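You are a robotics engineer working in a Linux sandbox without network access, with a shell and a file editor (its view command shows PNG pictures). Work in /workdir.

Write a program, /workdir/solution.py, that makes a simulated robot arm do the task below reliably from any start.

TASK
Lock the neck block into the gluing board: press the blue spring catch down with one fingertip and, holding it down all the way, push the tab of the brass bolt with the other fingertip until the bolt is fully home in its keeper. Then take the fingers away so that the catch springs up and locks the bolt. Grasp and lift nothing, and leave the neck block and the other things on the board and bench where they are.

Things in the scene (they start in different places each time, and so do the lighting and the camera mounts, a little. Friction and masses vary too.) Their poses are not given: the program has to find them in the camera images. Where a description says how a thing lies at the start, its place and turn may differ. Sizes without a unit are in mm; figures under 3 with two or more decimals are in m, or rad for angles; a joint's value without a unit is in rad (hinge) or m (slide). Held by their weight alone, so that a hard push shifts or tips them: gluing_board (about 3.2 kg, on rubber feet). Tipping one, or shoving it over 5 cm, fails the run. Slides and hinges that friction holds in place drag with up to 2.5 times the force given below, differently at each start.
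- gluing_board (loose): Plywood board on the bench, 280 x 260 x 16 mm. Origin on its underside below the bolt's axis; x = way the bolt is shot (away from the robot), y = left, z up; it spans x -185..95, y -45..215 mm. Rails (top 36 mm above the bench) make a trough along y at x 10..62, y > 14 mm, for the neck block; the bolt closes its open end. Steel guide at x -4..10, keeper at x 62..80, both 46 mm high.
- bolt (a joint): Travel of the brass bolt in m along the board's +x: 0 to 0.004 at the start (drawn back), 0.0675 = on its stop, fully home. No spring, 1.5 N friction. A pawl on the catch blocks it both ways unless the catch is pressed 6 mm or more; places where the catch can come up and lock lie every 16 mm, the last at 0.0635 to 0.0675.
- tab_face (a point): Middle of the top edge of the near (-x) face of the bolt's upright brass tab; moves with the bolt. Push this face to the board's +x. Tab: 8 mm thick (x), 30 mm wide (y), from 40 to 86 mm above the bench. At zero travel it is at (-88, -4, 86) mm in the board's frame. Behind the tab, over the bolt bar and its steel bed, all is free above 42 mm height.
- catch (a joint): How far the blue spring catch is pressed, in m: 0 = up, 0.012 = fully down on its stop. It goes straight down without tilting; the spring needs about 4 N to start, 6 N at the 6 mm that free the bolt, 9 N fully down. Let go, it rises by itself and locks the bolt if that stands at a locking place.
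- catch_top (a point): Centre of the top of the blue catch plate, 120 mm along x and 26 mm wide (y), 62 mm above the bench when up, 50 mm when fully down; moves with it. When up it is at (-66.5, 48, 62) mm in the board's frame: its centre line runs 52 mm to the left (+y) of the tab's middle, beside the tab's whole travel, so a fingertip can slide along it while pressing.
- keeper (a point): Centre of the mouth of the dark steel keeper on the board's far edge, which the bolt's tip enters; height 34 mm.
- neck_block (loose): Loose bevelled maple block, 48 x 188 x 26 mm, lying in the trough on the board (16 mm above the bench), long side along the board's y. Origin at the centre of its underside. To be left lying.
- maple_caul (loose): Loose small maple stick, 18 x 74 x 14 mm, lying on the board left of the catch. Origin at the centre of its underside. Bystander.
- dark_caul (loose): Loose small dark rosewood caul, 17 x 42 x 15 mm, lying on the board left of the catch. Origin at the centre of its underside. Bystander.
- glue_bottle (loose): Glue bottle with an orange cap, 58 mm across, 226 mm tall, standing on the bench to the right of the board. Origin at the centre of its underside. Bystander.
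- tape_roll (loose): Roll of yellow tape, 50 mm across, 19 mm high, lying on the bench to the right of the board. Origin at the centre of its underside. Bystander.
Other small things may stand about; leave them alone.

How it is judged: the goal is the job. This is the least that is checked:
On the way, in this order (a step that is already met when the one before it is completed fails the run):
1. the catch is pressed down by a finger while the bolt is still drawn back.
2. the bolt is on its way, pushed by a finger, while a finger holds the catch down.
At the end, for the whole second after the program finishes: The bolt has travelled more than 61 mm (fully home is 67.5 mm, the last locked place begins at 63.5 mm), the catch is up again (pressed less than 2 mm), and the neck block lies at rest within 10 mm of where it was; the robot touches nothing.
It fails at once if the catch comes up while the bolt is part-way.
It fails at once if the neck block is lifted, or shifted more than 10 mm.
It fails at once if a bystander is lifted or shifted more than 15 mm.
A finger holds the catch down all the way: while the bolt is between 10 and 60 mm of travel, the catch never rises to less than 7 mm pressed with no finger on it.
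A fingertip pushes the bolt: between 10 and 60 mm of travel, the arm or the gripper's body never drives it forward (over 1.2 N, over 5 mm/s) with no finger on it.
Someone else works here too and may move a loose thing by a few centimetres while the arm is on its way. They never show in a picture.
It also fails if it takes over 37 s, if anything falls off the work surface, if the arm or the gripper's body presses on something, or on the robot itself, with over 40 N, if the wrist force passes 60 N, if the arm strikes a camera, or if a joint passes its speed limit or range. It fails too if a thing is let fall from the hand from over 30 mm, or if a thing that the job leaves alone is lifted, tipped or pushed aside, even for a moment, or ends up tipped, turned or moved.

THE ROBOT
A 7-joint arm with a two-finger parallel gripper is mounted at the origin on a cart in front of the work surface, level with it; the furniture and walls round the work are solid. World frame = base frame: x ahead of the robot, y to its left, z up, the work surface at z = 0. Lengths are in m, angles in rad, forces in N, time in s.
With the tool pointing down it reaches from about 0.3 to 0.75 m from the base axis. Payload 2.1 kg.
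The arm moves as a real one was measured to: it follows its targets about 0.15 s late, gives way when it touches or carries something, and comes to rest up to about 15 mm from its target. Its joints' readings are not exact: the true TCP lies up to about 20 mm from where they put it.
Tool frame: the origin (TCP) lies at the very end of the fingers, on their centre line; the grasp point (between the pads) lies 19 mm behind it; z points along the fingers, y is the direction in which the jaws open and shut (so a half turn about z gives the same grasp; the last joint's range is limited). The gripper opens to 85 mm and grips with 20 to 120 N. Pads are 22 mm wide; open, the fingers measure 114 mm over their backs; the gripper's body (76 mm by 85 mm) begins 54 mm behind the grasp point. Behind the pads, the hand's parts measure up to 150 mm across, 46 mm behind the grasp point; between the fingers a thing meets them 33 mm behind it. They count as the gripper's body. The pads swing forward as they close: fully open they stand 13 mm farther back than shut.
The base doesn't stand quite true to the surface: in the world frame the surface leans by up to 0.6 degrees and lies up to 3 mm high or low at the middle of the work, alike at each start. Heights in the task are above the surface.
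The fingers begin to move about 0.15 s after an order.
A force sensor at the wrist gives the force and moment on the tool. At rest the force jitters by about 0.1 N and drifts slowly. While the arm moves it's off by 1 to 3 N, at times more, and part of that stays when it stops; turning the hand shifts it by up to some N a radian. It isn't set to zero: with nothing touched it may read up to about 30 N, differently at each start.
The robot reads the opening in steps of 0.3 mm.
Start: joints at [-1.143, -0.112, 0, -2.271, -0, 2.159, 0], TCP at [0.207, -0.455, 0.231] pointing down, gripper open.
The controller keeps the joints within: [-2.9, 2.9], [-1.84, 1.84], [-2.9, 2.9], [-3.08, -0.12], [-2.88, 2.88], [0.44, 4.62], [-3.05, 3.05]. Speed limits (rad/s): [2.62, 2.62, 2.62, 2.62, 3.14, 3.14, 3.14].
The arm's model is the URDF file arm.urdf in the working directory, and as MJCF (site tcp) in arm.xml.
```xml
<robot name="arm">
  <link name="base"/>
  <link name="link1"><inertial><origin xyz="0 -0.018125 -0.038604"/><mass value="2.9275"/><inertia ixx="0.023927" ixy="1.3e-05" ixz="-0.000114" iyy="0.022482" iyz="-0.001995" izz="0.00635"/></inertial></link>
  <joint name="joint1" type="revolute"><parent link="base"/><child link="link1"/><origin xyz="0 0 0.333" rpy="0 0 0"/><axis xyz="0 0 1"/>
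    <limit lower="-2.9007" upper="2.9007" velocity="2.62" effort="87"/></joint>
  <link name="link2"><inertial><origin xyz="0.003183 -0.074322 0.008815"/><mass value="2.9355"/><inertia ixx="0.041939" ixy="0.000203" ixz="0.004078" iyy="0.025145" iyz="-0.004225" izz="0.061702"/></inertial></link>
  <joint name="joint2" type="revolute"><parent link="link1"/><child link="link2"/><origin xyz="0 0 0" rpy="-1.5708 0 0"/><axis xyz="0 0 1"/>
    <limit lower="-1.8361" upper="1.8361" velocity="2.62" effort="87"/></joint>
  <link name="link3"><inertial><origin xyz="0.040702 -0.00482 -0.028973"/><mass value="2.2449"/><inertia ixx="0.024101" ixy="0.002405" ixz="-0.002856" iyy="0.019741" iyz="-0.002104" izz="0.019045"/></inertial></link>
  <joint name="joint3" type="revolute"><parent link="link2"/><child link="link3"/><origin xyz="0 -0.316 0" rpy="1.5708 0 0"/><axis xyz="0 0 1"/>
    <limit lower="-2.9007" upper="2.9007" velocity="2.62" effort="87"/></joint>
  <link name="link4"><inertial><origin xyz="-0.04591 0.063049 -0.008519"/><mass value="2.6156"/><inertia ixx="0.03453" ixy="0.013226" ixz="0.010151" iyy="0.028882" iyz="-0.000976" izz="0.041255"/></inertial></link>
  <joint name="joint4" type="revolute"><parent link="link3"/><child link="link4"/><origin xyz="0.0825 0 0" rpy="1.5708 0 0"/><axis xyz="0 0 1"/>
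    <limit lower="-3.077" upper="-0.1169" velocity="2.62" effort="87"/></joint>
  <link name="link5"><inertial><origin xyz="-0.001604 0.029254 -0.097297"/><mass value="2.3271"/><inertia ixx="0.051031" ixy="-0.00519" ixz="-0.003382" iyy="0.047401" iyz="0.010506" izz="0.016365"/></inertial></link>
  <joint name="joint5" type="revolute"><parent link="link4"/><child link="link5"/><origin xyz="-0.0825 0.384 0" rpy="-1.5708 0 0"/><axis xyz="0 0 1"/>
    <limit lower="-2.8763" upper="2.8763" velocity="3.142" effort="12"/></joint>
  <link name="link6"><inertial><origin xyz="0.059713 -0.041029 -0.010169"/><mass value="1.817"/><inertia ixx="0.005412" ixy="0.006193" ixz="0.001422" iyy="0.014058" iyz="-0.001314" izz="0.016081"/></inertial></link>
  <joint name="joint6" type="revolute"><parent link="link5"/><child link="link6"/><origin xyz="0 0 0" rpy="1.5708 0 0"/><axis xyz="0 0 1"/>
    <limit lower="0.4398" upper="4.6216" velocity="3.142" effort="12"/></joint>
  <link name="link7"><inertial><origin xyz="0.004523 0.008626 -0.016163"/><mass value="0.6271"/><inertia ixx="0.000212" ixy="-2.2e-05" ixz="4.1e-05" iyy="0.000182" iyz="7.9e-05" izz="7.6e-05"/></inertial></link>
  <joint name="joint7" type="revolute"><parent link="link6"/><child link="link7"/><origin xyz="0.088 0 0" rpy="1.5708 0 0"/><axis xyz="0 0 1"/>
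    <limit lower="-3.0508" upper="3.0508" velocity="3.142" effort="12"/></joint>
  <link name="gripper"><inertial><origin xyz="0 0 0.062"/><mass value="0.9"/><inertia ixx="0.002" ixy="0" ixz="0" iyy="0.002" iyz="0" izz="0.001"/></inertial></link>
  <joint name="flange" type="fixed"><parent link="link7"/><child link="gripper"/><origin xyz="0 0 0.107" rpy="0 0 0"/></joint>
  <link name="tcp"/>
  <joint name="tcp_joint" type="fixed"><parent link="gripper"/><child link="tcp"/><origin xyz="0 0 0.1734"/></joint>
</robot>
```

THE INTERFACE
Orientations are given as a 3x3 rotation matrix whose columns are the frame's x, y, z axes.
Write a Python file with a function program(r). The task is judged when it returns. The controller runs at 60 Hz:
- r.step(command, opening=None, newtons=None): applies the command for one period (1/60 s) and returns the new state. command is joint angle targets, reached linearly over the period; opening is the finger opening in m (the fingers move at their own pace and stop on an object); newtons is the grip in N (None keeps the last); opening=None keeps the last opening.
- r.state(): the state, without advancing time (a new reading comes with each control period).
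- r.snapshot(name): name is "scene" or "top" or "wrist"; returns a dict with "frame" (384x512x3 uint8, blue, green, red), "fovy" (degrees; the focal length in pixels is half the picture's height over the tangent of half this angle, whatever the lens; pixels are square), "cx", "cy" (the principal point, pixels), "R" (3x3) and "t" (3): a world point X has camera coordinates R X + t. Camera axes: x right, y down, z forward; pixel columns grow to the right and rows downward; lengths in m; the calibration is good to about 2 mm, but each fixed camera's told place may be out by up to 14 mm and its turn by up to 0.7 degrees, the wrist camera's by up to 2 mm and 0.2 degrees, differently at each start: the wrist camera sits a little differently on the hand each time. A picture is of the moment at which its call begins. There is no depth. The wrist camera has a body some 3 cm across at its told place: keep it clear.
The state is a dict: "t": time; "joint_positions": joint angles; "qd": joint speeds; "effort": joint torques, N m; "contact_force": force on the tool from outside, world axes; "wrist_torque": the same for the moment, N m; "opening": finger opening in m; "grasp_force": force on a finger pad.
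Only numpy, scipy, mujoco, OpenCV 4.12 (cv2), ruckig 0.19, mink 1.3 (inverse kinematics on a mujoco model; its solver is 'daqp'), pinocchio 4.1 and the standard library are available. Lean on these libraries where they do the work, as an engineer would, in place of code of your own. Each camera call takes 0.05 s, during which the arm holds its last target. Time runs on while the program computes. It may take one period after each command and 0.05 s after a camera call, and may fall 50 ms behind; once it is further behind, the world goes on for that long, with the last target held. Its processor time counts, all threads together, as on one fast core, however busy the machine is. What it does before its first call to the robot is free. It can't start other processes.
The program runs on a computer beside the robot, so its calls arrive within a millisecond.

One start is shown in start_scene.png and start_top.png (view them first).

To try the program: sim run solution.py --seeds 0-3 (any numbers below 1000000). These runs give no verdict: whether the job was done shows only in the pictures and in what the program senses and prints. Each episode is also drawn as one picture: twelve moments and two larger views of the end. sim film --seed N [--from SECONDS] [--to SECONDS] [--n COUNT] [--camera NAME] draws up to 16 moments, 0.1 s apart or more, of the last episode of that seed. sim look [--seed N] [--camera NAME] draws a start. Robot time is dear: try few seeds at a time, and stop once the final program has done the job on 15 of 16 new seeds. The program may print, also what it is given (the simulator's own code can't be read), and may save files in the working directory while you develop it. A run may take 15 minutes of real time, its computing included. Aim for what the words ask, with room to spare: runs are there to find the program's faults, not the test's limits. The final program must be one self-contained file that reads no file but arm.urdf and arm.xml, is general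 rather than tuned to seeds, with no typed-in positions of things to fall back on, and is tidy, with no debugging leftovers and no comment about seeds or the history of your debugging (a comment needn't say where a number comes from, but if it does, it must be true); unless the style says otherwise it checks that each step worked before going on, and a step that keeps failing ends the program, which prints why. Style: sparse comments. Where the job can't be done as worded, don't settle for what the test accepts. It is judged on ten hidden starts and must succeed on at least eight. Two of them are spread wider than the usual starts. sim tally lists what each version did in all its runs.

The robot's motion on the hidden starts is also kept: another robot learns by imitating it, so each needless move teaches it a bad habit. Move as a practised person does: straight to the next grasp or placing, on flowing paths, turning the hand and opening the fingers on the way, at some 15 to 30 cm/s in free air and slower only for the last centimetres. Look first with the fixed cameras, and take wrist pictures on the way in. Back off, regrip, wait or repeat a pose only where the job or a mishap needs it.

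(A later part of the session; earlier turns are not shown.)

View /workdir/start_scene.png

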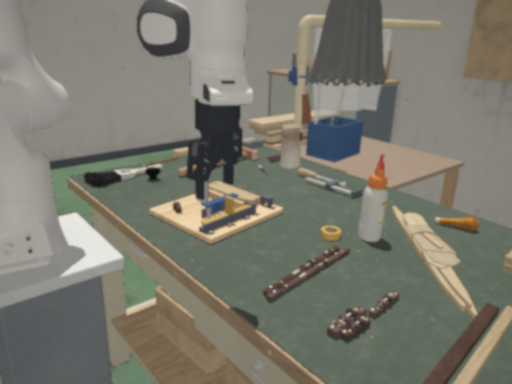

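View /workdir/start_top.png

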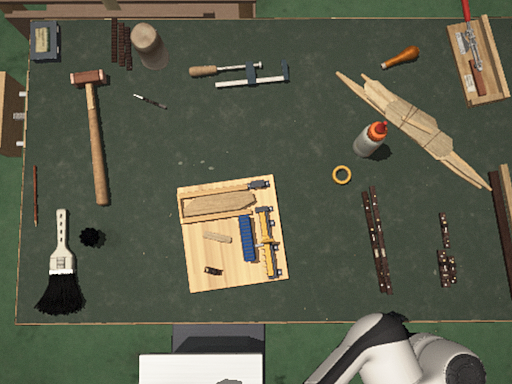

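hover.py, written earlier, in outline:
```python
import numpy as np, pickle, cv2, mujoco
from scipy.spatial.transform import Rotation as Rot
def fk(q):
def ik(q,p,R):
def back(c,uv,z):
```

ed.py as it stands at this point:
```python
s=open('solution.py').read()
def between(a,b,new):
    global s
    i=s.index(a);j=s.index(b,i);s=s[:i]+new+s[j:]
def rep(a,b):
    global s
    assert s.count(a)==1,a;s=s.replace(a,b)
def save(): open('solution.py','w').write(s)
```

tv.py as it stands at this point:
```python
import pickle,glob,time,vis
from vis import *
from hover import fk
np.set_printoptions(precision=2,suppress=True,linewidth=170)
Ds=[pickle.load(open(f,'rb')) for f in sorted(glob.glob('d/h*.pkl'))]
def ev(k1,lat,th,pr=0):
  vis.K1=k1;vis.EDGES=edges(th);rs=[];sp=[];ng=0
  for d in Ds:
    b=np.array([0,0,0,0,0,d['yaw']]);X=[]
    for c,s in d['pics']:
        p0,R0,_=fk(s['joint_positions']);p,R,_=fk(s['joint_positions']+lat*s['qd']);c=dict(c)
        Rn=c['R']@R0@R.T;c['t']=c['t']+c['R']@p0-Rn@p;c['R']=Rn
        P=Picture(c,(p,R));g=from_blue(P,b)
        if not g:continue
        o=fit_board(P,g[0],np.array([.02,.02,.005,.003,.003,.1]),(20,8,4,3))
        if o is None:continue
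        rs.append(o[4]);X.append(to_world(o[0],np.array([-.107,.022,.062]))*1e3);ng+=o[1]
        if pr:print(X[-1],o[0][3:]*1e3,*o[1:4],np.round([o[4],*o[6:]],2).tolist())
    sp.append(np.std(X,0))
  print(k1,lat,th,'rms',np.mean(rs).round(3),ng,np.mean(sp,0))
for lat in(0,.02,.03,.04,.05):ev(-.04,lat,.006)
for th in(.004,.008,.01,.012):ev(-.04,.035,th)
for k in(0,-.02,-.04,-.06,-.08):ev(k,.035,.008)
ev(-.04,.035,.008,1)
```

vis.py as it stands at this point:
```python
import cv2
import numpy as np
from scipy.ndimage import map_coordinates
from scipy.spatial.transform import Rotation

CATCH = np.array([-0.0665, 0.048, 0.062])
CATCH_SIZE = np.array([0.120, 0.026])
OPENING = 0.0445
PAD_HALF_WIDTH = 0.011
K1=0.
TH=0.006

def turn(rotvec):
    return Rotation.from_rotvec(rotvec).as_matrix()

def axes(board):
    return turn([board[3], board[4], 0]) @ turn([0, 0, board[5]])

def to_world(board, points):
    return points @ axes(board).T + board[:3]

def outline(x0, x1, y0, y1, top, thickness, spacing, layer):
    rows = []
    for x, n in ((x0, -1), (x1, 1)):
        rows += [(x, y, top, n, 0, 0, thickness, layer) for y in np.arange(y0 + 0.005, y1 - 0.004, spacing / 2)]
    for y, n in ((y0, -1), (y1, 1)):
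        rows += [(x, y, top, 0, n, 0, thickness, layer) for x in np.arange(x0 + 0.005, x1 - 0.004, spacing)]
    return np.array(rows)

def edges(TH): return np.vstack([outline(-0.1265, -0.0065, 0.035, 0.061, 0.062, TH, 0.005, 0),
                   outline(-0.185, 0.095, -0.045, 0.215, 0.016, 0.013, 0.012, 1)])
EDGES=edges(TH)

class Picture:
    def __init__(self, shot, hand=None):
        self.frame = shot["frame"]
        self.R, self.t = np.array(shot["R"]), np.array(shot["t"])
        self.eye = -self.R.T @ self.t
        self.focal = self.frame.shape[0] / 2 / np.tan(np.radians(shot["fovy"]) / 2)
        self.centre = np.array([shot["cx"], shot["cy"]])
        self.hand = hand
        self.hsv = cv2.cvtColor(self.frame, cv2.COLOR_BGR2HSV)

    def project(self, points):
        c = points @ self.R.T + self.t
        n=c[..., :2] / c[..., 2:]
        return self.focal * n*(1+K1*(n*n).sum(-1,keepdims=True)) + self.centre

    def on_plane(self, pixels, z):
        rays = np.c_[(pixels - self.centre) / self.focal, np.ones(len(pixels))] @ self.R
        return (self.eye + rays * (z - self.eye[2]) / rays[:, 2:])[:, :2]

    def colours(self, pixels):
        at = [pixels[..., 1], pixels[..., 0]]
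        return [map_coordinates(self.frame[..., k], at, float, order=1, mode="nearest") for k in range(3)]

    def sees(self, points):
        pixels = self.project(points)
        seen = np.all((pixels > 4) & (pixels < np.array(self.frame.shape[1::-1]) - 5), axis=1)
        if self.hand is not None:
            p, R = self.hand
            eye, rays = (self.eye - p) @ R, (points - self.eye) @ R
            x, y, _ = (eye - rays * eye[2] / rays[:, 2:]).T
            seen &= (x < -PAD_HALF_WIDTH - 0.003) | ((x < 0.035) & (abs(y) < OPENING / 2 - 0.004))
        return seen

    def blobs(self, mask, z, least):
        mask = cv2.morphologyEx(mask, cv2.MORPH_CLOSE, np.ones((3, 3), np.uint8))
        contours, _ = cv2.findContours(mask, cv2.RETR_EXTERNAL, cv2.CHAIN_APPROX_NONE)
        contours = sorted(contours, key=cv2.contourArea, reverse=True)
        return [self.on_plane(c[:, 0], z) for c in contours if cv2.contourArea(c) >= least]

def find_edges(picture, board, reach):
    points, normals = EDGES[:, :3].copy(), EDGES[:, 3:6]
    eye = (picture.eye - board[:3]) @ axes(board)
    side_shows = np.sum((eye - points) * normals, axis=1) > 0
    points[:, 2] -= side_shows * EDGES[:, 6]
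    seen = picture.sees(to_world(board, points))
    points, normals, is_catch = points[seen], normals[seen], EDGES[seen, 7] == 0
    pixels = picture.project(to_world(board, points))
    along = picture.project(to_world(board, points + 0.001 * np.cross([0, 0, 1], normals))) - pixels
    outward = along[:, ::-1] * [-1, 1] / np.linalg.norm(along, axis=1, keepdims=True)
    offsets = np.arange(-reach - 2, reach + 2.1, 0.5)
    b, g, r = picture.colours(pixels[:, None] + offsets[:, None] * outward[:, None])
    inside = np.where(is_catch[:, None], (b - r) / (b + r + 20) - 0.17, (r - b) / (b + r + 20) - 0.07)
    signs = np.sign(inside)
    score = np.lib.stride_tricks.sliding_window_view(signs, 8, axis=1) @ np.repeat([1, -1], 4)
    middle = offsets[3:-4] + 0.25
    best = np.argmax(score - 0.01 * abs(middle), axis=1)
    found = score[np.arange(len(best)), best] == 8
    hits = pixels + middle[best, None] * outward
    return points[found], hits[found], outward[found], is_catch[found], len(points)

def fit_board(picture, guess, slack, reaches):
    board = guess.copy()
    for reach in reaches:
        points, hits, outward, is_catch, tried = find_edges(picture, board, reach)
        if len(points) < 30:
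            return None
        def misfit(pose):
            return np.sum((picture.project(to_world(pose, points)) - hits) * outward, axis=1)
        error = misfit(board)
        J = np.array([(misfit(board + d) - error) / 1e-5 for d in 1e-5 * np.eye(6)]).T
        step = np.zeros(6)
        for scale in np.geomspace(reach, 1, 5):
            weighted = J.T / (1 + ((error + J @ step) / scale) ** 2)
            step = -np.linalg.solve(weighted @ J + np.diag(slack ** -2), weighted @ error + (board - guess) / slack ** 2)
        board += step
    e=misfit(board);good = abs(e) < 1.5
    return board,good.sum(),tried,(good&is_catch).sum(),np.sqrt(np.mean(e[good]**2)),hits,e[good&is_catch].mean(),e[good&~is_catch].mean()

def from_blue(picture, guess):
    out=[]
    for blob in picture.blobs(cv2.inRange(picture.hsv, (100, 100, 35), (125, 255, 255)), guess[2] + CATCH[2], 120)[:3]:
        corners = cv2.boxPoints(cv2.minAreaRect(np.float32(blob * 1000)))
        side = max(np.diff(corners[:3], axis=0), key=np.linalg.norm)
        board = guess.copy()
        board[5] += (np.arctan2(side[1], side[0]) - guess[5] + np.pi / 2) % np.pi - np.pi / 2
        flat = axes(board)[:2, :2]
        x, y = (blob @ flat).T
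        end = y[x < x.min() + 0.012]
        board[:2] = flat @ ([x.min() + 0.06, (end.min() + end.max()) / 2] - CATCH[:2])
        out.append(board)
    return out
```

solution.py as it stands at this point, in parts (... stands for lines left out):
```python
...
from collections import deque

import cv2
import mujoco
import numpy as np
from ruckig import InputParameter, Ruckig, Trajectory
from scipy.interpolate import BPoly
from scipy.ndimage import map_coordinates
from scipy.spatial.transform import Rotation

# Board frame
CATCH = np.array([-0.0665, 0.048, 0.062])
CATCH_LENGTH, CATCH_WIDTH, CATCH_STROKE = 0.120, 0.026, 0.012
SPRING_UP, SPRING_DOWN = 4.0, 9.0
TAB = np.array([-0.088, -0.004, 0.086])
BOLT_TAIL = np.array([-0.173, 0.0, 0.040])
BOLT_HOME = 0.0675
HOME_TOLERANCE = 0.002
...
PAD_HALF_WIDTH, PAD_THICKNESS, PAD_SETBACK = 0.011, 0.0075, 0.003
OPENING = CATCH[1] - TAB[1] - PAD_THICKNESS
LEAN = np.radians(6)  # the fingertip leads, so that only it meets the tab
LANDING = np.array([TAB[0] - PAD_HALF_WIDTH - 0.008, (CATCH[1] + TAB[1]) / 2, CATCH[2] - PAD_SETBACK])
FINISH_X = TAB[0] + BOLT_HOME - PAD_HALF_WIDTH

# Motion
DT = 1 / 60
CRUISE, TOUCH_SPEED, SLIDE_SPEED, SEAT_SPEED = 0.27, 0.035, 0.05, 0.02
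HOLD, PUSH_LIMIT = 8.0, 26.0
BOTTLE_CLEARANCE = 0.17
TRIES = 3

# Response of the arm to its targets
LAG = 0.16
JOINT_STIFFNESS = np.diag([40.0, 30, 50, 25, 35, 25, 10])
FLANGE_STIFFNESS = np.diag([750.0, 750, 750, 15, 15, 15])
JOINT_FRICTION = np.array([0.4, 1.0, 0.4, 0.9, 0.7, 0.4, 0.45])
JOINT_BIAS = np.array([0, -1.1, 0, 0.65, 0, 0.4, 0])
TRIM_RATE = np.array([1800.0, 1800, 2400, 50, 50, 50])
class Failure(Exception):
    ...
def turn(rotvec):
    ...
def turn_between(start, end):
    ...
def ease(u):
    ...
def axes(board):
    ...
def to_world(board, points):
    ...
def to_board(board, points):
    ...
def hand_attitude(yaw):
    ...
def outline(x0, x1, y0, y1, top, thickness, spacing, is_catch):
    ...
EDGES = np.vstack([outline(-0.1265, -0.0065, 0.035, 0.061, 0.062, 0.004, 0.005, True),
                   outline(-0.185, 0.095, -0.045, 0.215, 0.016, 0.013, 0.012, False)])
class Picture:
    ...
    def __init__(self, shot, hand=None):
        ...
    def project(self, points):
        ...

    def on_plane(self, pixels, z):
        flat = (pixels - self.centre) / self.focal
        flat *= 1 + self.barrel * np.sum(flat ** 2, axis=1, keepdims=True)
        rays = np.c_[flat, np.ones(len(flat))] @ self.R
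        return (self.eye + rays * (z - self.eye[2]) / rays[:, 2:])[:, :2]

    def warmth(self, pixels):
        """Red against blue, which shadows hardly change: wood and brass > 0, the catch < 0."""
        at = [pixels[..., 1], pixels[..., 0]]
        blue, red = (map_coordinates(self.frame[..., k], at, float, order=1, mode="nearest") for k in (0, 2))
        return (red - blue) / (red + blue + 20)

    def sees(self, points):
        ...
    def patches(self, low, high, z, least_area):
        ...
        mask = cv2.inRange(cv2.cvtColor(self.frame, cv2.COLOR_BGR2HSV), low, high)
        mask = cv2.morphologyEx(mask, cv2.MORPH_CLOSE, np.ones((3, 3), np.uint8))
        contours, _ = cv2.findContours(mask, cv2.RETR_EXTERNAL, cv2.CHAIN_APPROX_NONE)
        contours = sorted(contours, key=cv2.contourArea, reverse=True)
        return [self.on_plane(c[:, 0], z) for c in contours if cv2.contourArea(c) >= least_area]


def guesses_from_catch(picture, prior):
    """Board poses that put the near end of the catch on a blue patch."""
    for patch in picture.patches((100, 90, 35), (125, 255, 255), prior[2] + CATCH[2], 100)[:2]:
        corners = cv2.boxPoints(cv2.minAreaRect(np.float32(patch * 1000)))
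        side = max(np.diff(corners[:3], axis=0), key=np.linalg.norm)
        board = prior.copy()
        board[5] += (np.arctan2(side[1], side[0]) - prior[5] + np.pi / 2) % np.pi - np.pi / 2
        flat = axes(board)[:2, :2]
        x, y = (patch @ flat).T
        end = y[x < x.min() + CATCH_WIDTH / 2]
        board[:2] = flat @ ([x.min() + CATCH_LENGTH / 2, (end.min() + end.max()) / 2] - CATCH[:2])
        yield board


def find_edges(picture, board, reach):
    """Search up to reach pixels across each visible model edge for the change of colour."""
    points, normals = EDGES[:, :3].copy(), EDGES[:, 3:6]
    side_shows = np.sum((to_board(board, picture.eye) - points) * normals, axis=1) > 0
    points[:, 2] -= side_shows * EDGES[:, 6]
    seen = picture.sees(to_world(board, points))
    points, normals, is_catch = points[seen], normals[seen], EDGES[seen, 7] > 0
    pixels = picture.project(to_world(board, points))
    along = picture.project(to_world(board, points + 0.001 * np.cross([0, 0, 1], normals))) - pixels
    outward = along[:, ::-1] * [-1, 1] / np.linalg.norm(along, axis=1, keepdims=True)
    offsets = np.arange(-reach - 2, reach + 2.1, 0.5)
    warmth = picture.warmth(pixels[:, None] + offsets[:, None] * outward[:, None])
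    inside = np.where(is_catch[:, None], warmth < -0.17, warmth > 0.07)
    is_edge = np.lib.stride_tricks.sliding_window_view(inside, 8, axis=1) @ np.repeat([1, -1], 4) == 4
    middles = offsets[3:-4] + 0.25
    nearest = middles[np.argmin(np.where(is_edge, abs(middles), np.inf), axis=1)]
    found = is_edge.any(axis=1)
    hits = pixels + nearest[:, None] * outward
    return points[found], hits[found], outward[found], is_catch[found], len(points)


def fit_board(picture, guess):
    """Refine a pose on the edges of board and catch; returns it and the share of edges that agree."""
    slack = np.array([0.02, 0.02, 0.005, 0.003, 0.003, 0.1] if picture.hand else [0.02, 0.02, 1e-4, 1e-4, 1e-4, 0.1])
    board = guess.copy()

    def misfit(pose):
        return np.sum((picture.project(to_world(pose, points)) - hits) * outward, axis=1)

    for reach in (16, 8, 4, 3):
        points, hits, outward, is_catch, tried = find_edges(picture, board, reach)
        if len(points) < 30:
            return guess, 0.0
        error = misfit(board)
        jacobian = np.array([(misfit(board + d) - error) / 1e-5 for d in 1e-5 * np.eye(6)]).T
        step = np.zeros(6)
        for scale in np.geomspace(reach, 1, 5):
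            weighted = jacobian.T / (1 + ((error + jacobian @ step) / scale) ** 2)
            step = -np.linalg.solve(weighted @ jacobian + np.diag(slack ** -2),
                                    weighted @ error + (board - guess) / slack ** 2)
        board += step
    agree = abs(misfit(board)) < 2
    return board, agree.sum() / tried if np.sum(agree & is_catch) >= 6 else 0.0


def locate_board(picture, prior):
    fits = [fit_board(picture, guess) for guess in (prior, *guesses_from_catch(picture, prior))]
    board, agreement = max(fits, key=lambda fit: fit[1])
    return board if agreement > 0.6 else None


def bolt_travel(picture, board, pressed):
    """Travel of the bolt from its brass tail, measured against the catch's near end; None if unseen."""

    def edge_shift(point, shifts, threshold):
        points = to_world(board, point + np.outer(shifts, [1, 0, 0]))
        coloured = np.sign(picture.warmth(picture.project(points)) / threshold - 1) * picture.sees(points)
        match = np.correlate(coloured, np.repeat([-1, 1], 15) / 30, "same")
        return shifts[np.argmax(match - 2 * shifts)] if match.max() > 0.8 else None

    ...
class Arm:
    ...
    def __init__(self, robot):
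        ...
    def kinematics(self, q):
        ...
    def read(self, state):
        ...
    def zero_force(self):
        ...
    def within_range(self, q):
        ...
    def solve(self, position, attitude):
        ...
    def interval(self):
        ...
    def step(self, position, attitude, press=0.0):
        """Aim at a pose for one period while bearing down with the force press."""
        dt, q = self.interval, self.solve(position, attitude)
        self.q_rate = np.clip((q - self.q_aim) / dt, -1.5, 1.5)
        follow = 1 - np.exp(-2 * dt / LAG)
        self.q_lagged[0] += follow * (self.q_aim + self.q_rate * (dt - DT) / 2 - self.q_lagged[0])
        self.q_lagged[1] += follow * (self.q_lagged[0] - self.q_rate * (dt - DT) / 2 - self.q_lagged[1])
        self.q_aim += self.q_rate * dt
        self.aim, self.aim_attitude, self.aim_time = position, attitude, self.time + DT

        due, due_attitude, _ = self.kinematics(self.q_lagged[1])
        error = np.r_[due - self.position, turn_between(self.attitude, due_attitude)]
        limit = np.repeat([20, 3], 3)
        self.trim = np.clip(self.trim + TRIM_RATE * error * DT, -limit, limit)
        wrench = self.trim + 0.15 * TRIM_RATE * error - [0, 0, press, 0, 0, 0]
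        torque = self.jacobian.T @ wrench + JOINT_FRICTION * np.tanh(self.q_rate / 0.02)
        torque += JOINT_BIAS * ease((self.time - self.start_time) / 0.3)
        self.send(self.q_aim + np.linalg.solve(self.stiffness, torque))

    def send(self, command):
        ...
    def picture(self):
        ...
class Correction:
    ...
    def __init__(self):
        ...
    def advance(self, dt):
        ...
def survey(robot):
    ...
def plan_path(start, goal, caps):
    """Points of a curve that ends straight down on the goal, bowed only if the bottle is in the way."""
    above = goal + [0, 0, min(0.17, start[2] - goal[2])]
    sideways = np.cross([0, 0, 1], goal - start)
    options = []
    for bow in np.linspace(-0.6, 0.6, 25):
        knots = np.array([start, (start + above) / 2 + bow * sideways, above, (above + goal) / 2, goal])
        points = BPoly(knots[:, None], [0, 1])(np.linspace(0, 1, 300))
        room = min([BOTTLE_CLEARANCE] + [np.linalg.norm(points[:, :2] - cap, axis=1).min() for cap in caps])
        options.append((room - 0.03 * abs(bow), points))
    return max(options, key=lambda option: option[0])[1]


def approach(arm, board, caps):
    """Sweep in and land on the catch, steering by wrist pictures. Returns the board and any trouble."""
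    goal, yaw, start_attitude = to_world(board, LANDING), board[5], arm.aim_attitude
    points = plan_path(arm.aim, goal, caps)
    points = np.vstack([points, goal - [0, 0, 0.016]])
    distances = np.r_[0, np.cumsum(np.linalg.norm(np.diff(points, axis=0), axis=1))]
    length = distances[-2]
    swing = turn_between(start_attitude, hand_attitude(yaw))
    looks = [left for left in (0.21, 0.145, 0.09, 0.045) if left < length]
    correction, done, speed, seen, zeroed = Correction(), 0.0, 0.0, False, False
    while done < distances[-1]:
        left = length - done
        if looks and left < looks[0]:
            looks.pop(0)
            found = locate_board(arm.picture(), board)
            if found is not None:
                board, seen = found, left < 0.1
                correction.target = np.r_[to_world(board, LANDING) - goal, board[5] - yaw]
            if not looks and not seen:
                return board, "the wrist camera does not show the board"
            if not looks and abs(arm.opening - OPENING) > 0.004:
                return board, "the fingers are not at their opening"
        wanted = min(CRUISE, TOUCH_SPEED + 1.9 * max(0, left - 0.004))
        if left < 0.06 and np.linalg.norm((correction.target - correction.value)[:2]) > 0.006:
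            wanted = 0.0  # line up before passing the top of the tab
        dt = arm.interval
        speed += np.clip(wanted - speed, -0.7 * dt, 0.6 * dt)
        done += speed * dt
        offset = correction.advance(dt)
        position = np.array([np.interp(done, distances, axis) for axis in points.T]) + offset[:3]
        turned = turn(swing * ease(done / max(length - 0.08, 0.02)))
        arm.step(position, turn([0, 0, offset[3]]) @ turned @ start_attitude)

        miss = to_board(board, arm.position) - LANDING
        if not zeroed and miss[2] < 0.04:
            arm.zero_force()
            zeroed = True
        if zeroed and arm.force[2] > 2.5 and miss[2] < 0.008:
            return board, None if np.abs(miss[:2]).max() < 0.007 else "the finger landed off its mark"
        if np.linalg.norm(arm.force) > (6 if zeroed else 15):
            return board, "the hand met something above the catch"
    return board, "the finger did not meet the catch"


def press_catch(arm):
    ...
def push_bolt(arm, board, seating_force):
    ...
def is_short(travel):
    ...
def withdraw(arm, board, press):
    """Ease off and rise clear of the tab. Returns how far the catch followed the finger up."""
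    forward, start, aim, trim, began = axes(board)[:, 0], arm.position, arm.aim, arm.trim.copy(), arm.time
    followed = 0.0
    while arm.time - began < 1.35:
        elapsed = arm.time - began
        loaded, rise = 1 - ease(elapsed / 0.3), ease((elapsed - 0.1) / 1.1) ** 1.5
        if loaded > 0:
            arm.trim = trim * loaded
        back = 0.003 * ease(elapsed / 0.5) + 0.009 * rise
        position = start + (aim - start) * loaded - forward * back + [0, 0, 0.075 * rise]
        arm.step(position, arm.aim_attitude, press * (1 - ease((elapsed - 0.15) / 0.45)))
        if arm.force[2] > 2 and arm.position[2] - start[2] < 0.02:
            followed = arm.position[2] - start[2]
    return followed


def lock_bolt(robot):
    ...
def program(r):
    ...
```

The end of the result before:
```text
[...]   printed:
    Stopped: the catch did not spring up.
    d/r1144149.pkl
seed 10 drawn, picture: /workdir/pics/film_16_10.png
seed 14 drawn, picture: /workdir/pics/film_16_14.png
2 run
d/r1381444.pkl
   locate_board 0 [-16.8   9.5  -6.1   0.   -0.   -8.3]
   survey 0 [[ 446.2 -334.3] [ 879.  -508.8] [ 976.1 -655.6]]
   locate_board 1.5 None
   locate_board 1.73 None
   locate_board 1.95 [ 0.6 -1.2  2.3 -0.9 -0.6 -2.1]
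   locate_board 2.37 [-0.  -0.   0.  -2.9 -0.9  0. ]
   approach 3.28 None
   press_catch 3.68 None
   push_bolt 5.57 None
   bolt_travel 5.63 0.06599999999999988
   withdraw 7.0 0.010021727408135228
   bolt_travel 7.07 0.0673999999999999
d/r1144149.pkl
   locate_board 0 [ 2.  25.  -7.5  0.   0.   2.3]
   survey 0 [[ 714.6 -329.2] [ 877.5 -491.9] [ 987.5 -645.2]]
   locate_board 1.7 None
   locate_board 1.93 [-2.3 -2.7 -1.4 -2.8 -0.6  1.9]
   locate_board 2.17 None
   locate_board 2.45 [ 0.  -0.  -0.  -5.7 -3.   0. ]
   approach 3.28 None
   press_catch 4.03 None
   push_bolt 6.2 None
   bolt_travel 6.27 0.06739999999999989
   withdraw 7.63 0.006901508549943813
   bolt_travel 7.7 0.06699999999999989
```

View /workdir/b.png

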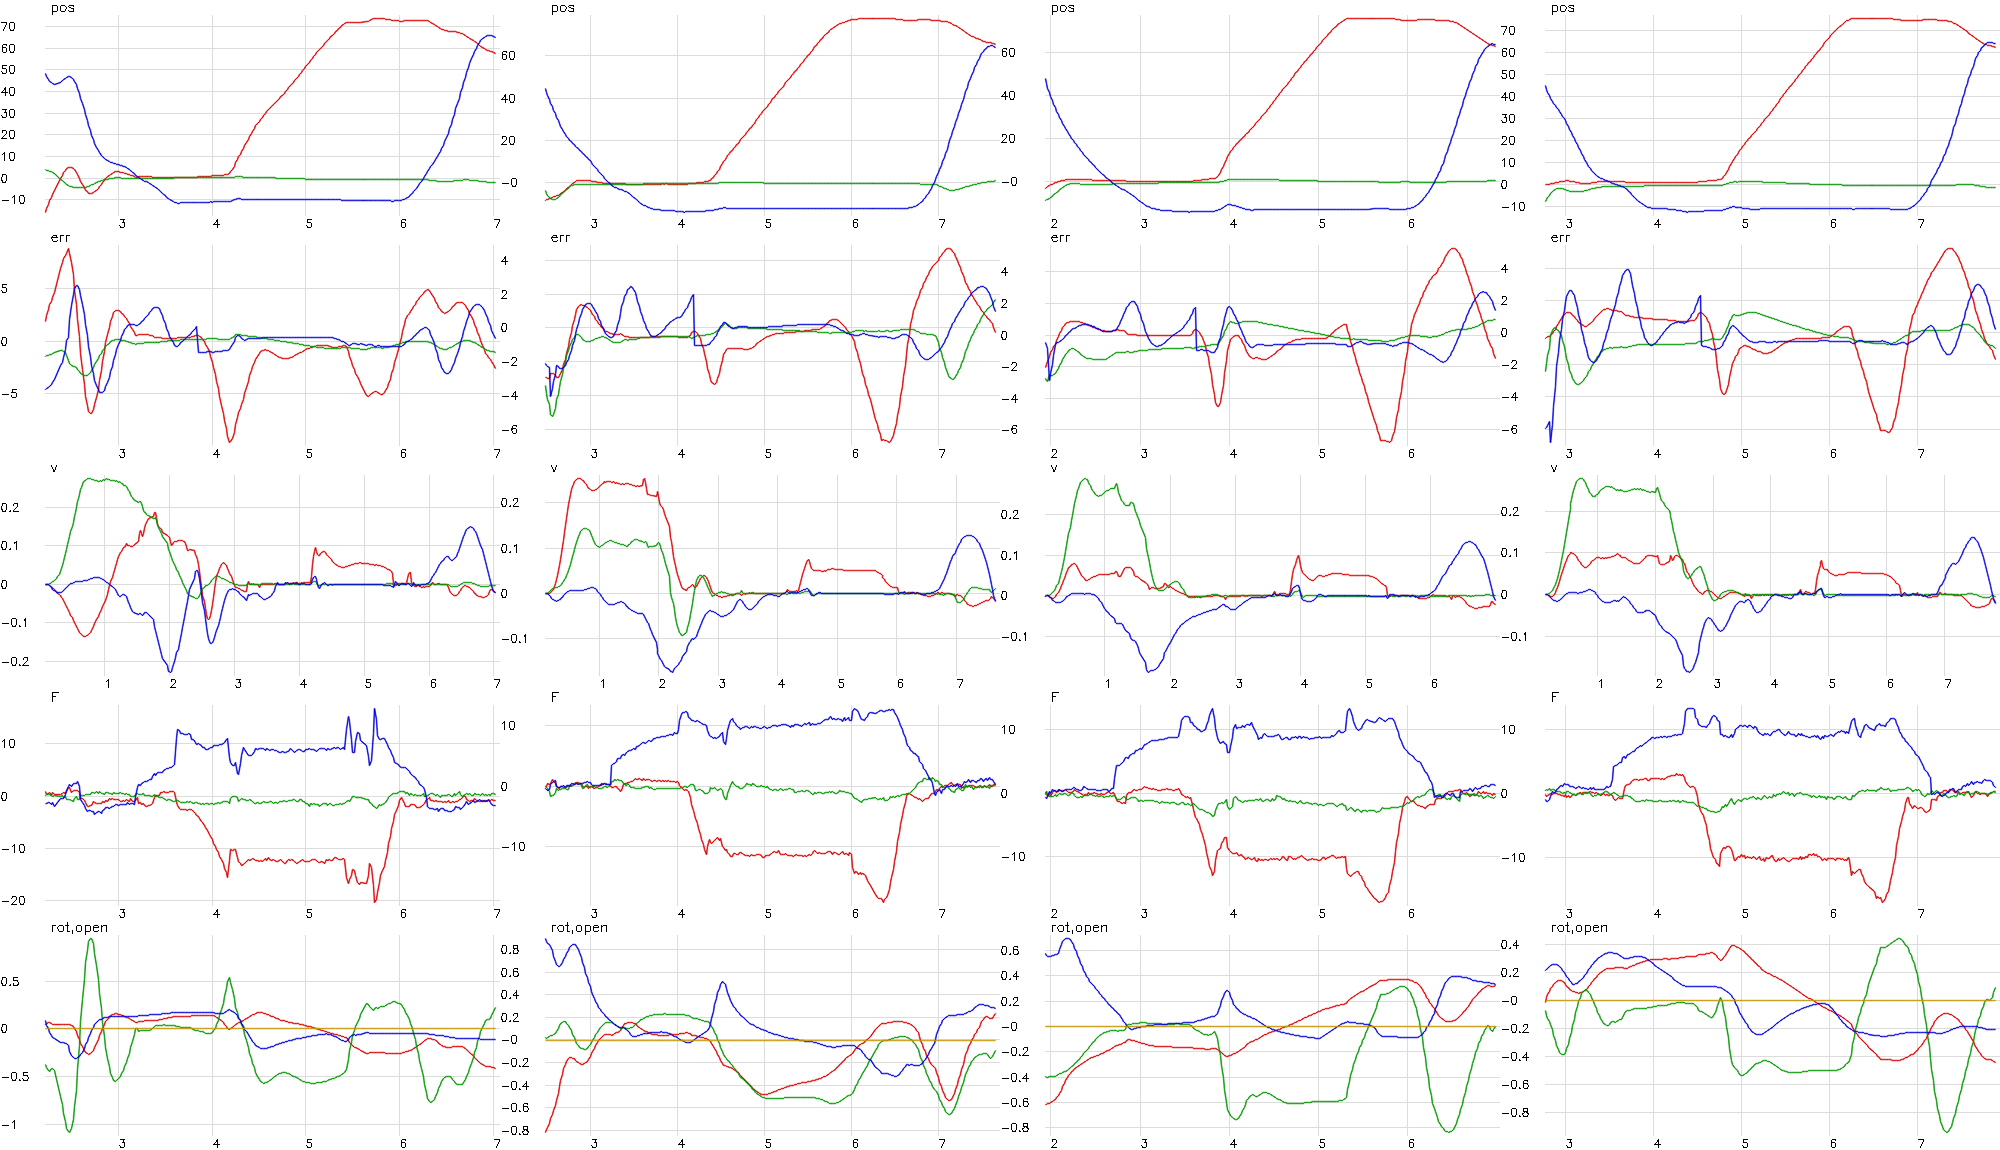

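```bash
cd /workdir; cat > dbg.py <<'E'
import pickle
from solution import *
from hover import fk
np.set_printoptions(precision=1,suppress=True,linewidth=170)
rows=[]
for f in('d/r1381444.pkl','d/r1144149.pkl'):
    d=pickle.load(open(f,'rb'));b=[o for n,t,o in d['ev'] if n=='approach'][-1][0];ims=[]
    for n,c,s in d['pics'][1:7]:
        P=Picture(c,fk(s['joint_positions'])[:2]);bb,a=fit_board(P,b);pts,h,o,ic,tr=find_edges(P,bb,3);print(a,len(pts),ic.sum(),tr)
        im=c['frame'].copy()
        for x in h:cv2.circle(im,tuple(np.round(x).astype(int)),1,(0,0,255),-1)
        ims.append(im)
    rows+=[np.hstack(ims[:3]),np.hstack(ims[3:])]
    print('q4 min',min(l[1]['joint_positions'][3] for l in d['log']),'rmin',min(np.hypot(*l[2][:2]) for l in d['log']))
for l in d['log'][::2]:
    if 6.3<l[1]['t']<7.4:print(round(l[1]['t'],2),(to_board(b,fk(l[1]['joint_positions'])[0])-LANDING)*1e3,(l[1]['contact_force']-l[3])@axes(b))
cv2.imwrite('a.png',np.vstack(rows))
E
python dbg.py
```

View /workdir/a.png

```text
0.0 58 0 58
0.0 66 0 66
0.9425287356321839 83 25 87
0.935064935064935 73 25 77
0.75 47 37 56
0.9594594594594594 71 53 74
q4 min -2.735019400064868 rmin 0.36715456822960213
0.0 59 0 67
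0.8850574712643678 77 28 87
0.5491803278688525 78 36 121
0.6219512195121951 56 20 82
0.6181818181818182 41 33 55
0.6206896551724138 72 48 87
q4 min -2.6309554729193088 rmin 0.4086348951907833
6.32 [ 77.6  -0.2 -11.9] [-18.6  -2.3  12.3]
6.35 [ 77.7  -0.2 -11.9] [-18.5  -2.2  12.4]
6.38 [ 77.7  -0.2 -11.9] [-18.7  -2.3  12.3]
6.42 [ 77.6  -0.2 -12. ] [-18.   -2.3  12.4]
6.45 [ 77.5  -0.2 -12. ] [-15.9  -1.8  12.4]
6.48 [ 77.4  -0.2 -12.1] [-13.7  -1.7  12.6]
6.52 [ 77.2  -0.2 -12.1] [-10.7  -1.7  11.6]
6.55 [ 77.   -0.2 -12.1] [-7.6 -1.7 10.5]
6.58 [ 76.8  -0.2 -12.1] [-4.8 -1.5  9.3]
6.62 [ 76.7  -0.2 -12. ] [-2.6 -1.4  8. ]
6.65 [ 76.6  -0.2 -11.9] [-1.2 -1.4  6.6]
6.68 [ 76.7  -0.3 -11.6] [-1.4 -1.   5.9]
6.72 [ 76.7  -0.3 -11.3] [-1.8 -0.5  5.3]
6.75 [ 76.7  -0.4 -10.8] [-1.9  0.2  5. ]
6.78 [76.8 -0.5 -9.9] [-2.1  0.6  4.1]
6.82 [76.8 -0.6 -8.7] [-2.5  0.8  3.5]
6.85 [76.8 -0.6 -7.1] [-2.1  1.3  2.5]
6.88 [76.8 -0.6 -5.1] [-2.   1.1  1.7]
6.92 [76.7 -0.7 -2.6] [-1.2  1.1  1. ]
6.95 [76.7 -0.7  0.2] [-1.1  1.1 -1.2]
6.98 [76.4 -0.9  3.1] [-0.5  0.9 -1. ]
7.02 [76.3 -1.5  6.4] [-0.5  0.3 -0.6]
7.05 [76.2 -2.1 10. ] [-0.3 -0.  -0.6]
7.08 [76.  -2.7 13.9] [ 0.2 -0.2 -0.3]
7.12 [75.7 -3.2 17.9] [ 0.2 -0.4 -0.1]
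7.15 [75.1 -3.4 22.1] [ 0.6 -0.8  0.1]
7.18 [74.4 -3.4 26.4] [ 0.1 -1.1  0.1]
7.22 [73.5 -3.2 30.6] [ 0.2 -0.4  0.4]
7.25 [72.6 -2.8 34.9] [ 0.3 -0.6 -0. ]
7.28 [71.7 -2.4 39.1] [-0.1 -0.7  0.5]
7.32 [70.8 -1.9 43.2] [-0.   0.3  0.6]
7.35 [70.  -1.5 47.1] [0.1 0.1 1. ]
7.38 [69.2 -1.1 50.8] [ 0.2 -0.1  0.9]
```

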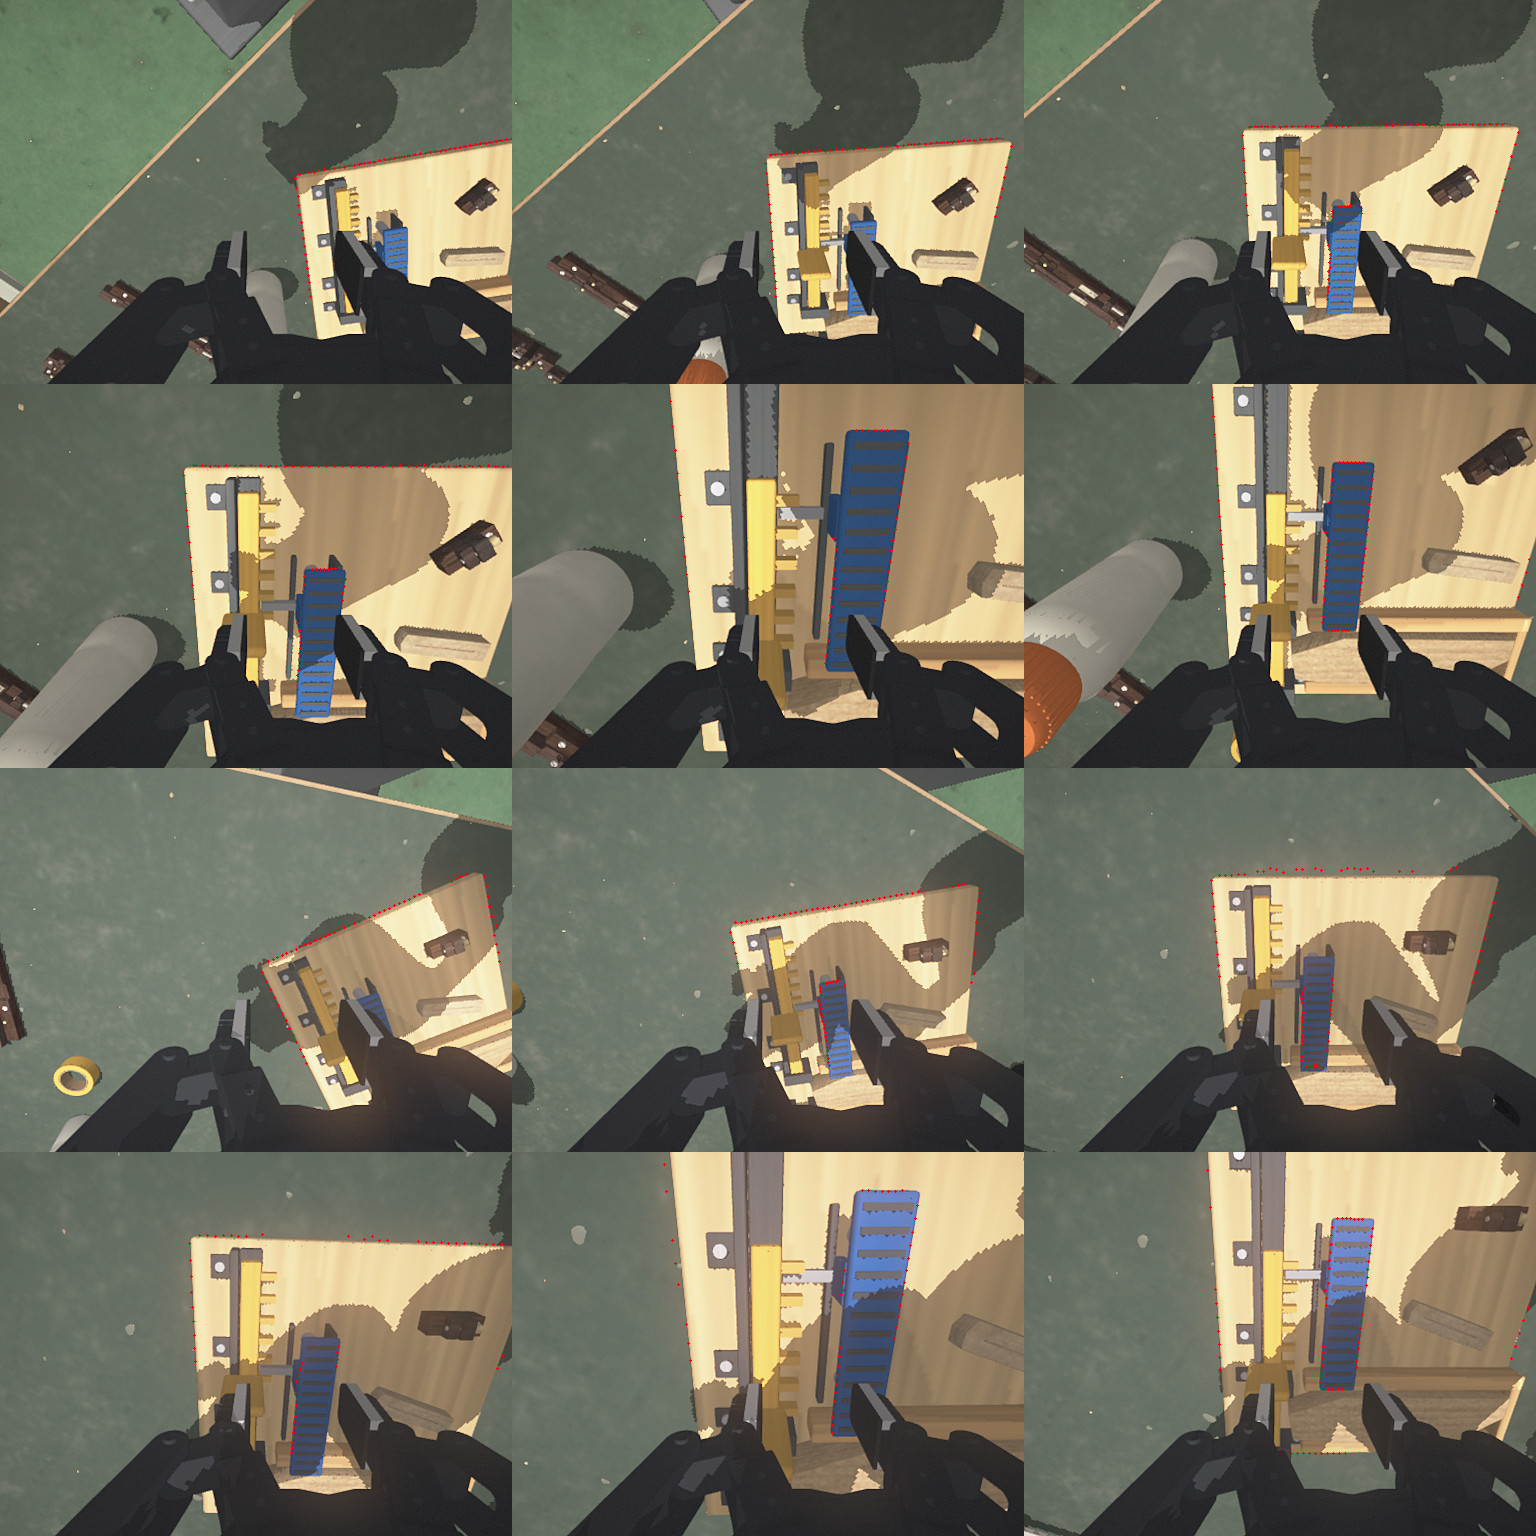

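```bash
cd /workdir; python - <<'E'
from ed import *
rep("import map_coordinates","import gaussian_filter1d, map_coordinates")
between("    def warmth","    def sees",'''    def colours(self, pixels):
        at = [pixels[..., 1], pixels[..., 0]]
        return [map_coordinates(self.frame[..., k], at, float, order=1, mode="nearest") for k in range(3)]

''')
rep("(100, 90, 35)","(100, 75, 35)")
rep("def guesses_from_catch",'''def warmth(blue, red):
    """Hardly changed by shadows: positive on wood and brass, negative on the catch."""
    return (red - blue) / (red + blue + 20)


def guesses_from_catch''')
between("    offsets = np.arange(-reach","def fit_board",'''    offsets = np.arange(-reach - 2, reach + 2.1, 0.5)
    blue, green, red = picture.colours(pixels[:, None] + offsets[:, None] * outward[:, None])
    warm = warmth(blue, red)
    wood, bench = (warm > 0.07) | (red > 200), (warm < 0.13) & (red < 180) & (2 * green > red + blue)
    inner, middle, outer = np.s_[:, :-8], np.s_[:, 4:-4], np.s_[:, 8:]
    plausible = np.where(is_catch[:, None], (warm[inner] < -0.1) & (warm[outer] > warm[inner] + 0.1),
                         wood[inner] & bench[outer])
    fall = -gaussian_filter1d(np.where(is_catch[:, None], blue - red, red), 1.2, axis=1, order=1)
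    steepest = (fall > 2.5) & (fall >= np.roll(fall, 1, axis=1)) & (fall >= np.roll(fall, -1, axis=1))
    is_edge = plausible & steepest[middle]
    nearest = offsets[4 + np.argmin(np.where(is_edge, abs(offsets[4:-4]), np.inf), axis=1)]
    return points, pixels + nearest[:, None] * outward, outward, is_catch, is_edge.any(axis=1)


''')
rep("is_catch, tried = find_edges(picture, board, reach)\n        if len(points) < 30:","is_catch, found = find_edges(picture, board, reach)\n        if found.sum() < 30:")
rep("jacobian.T / (1 +","jacobian.T * found / (1 +")
between("    agree = abs","def locate_board",'''    agree = found & (abs(misfit(board)) < 2)
    if abs(board[2]) > 0.03 or (is_catch.sum() >= 10 and agree[is_catch].mean() < 0.35):
        return guess, 0.0
    return board, agree.mean()


''')
between("    def edge_shift","class Arm",'''    def edge_shift(point, shifts, sign):
        points = to_world(board, point + np.outer(shifts, [1, 0, 0]))
        blue, _, red = picture.colours(picture.project(points))
        plain_before = np.roll(sign * warmth(blue, red) < 0.15, 10)
        rise = gaussian_filter1d(sign * (red - blue), 3, order=1) * plain_before * picture.sees(points)
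        return shifts[np.argmax(rise)] if rise.max() > 2.5 else None

    end = edge_shift(CATCH - [CATCH_LENGTH / 2, 0, pressed], np.arange(-0.008, 0.006, 0.0002), -1)
    tail = edge_shift(BOLT_TAIL, np.arange(-0.006, BOLT_HOME + 0.012, 0.0002), 1)
    return None if end is None or tail is None else tail - end


''')
rep("0.15 * TRIM_RATE","0.07 * TRIM_RATE")
rep("BOTTLE_CLEARANCE = 0.17","BOTTLE_CLEARANCE = 0.16");rep("0.03 * abs(bow)","0.05 * abs(bow)")
rep("(0.21, 0.145, 0.09, 0.045)","(0.28, 0.2, 0.14, 0.09, 0.045)")
rep("seen, zeroed = Correction(), 0.0, 0.0, False, False","seen = Correction(), 0.0, 0.0, False\n    tare_heights = [0.04, 0.01]")
between("        if not zeroed and","            return board, None if",'''        if tare_heights and miss[2] < tare_heights[0]:
            tare_heights.pop(0)
            arm.zero_force()
        if arm.force[2] > 2.5 and miss[2] < 0.008:
''')
rep("(6 if zeroed else 15)","(7 if miss[2] < 0.04 else 15)")
rep("0.27, 0.035, 0.05, 0.02","0.27, 0.035, 0.05, 0.03")
rep("0.003 * ease(elapsed / 0.5) + 0.009 * rise","0.007 * ease(elapsed / 0.45) + 0.005 * rise")
save()
E
cat > tv.py <<'E'
import pickle,glob,time
from solution import *
from hover import fk
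np.set_printoptions(precision=1,suppress=True,linewidth=170)
rng=np.random.default_rng(0)
for f in sorted(glob.glob('d/r*.pkl')):
    d=pickle.load(open(f,'rb'));b=[o for n,t,o in d['ev'] if n=='approach'][-1][0];print(f)
    top=locate_board(Picture(d['pics'][0][1]),np.zeros(6));print(' top',fit_board(Picture(d['pics'][0][1]),top)[1])
    W=[Picture(c,fk(s['joint_positions'])[:2]) for n,c,s in d['pics'] if n=='wrist']
    for P in W[:-3]:
        t=time.time();o=locate_board(P,top);t=time.time()-t
        if o is None:print('  none');continue
        bad=0
        for k in range(12):
            q=locate_board(P,top+rng.uniform(-1,1,6)*[.04,.04,0,0,0,.15]);bad+=100 if q is None else np.linalg.norm(to_world(q,LANDING)-to_world(o,LANDING))>.003
        print('  ',np.r_[to_board(b,to_world(o,LANDING))-LANDING,o[3:5],o[5]-b[5]]*1e3,round(fit_board(P,o)[1],2),bad,round(t,3),bolt_travel(P,o,0))
    e=[fit_board(P,o) for P in W[-3:]]
    print('  travel',bolt_travel(W[-3],o,.011),bolt_travel(W[-2],o,0),'catch',[(round(float(to_board(o,to_world(x,CATCH))[2]-CATCH[2])*1e3,1),round(float(a),2)) for x,a in e])
c=dict(d['pics'][0][1])
for i in range(1,21):
    c['frame']=cv2.imread(f'pics/look_{i}.png');P=Picture(c);o=locate_board(P,np.zeros(6));print(i,o is not None and round(fit_board(P,o)[1],2),[np.round(x.mean(0)*1e3).tolist() for x in P.patches((0,160,110),(13,255,255),.19,25)])
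E
python tv.py
```

```text
d/r1144149.pkl
 top 1.0
   [-3.9 -4.5 -2.4 -0.4 -0.  -1.8] 1.0 0 0.008 None
   [-0.5 -3.  -3.7 -2.5 -0.4  0.6] 0.93 0 0.008 -0.0007999999999999952
   [ 1.6 -1.6 -2.7 -4.  -2.4  0.9] 0.95 0 0.009 -0.0001999999999999962
   [ 1.4  0.2 -1.8 -3.9 -3.2  0.1] 0.9 0 0.008 0.0010000000000000018
  travel 0.0679999999999999 0.06779999999999989 catch [(-7.2, 0.84), (0.9, 0.94), (0.4, 0.99)]
d/r1381444.pkl
 top 0.968421052631579
   [ 3.6 -4.5 -6.1 -0.   0.1 -5.7] 1.0 0 0.005 None
  none
   [ 1.7 -0.9  0.6 -0.3 -1.2 -2.5] 0.91 0 0.009 0.0010000000000000018
   [ 0.9  0.1 -2.1 -3.2 -0.5 -0.7] 0.94 0 0.007 0.0023999999999999994
  travel 0.06679999999999989 0.06819999999999989 catch [(-7.9, 0.77), (2.1, 0.95), (1.9, 0.95)]
d/r1428816.pkl
 top 1.0
   [-3.  -4.9 -0.9 -0.4  0.4 -4. ] 0.95 0 0.007 0.0004000000000000028
   [-0.8 -4.  -1.5 -1.2  0.3 -4.1] 0.88 0 0.008 0.0008000000000000021
   [ 1.  -1.6 -2.5 -3.2 -2.4 -5.6] 0.94 0 0.009 0.002
   [ 1.  -0.  -2.1 -2.  -2.4 -0.7] 0.95 0 0.008 0.002599999999999999
  travel 0.06819999999999989 0.06799999999999988 catch [(-7.6, 0.76), (0.5, 0.96), (0.4, 0.96)]
d/r1512254.pkl
 top 0.9631578947368421
   [ 3.1 -1.3 -3.1 -1.  -0.5 -9.2] 0.68 0 0.005 0.002599999999999999
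   [ 2.9 -1.7 -1.4 -1.9 -0.6 -9. ] 0.92 0 0.008 0.001400000000000001
   [ 1.9 -1.   1.2  2.4 -3.4 -3.3] 0.96 0 0.008 0.003199999999999998
   [ 0.9  0.5 -2.1 -2.5 -1.2  1.5] 0.94 0 0.008 0.0029999999999999983
  travel 0.06839999999999988 0.06859999999999988 catch [(-8.0, 0.75), (2.0, 0.95), (1.7, 0.9)]
d/r1582179.pkl
 top 1.0
   [-2.5 -8.  -0.7 -2.4 -1.4 -0.7] 0.95 0 0.009 0.0075999999999999904
   [-0.5 -6.1 -0.1 -2.7 -0.8 -4.7] 0.96 0 0.008 0.003999999999999997
   [ 1.1 -2.5 -2.1 -1.6 -1.6 -0.7] 0.97 0 0.009 0.003799999999999997
   [ 1.1  0.3 -2.6 -3.  -1.5  0.9] 0.95 0 0.008 0.0035999999999999973
  travel 0.06819999999999989 0.06819999999999987 catch [(-8.0, 0.76), (0.7, 0.96), (0.8, 0.96)]
1 0.97 [[452.0, -345.0], [888.0, -514.0], [988.0, -660.0]]
2 1.0 [[601.0, -404.0], [971.0, -709.0], [859.0, -556.0]]
3 0.99 [[551.0, -372.0], [972.0, -699.0], [868.0, -551.0]]
4 0.98 [[712.0, -404.0], [916.0, -570.0]]
5 0.99 [[705.0, -371.0], [871.0, -537.0], [984.0, -694.0]]
6 0.97 [[591.0, -437.0], [885.0, -551.0], [989.0, -714.0]]
7 0.99 [[750.0, -411.0], [889.0, -556.0], [986.0, -704.0]]
8 0.96 [[598.0, -407.0], [899.0, -536.0]]
9 0.99 [[587.0, -384.0], [876.0, -551.0], [983.0, -701.0]]
10 0.97 [[560.0, -392.0], [875.0, -529.0], [984.0, -682.0]]
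11 1.0 [[677.0, -380.0], [889.0, -535.0], [988.0, -678.0]]
12 0.99 [[669.0, -430.0], [966.0, -692.0], [852.0, -544.0]]
13 1.0 [[636.0, -415.0], [848.0, -542.0], [970.0, -704.0]]
14 1.0 [[557.0, -354.0], [868.0, -525.0], [975.0, -686.0]]
15 1.0 [[695.0, -396.0], [897.0, -564.0], [993.0, -725.0]]
16 0.99 [[694.0, -392.0], [879.0, -543.0], [978.0, -690.0]]
17 1.0 [[555.0, -339.0], [981.0, -693.0], [881.0, -554.0]]
18 1.0 [[628.0, -441.0], [878.0, -535.0], [981.0, -689.0]]
19 0.99 [[688.0, -364.0], [991.0, -673.0]]
20 0.98 [[712.0, -463.0], [856.0, -541.0], [974.0, -702.0]]
```

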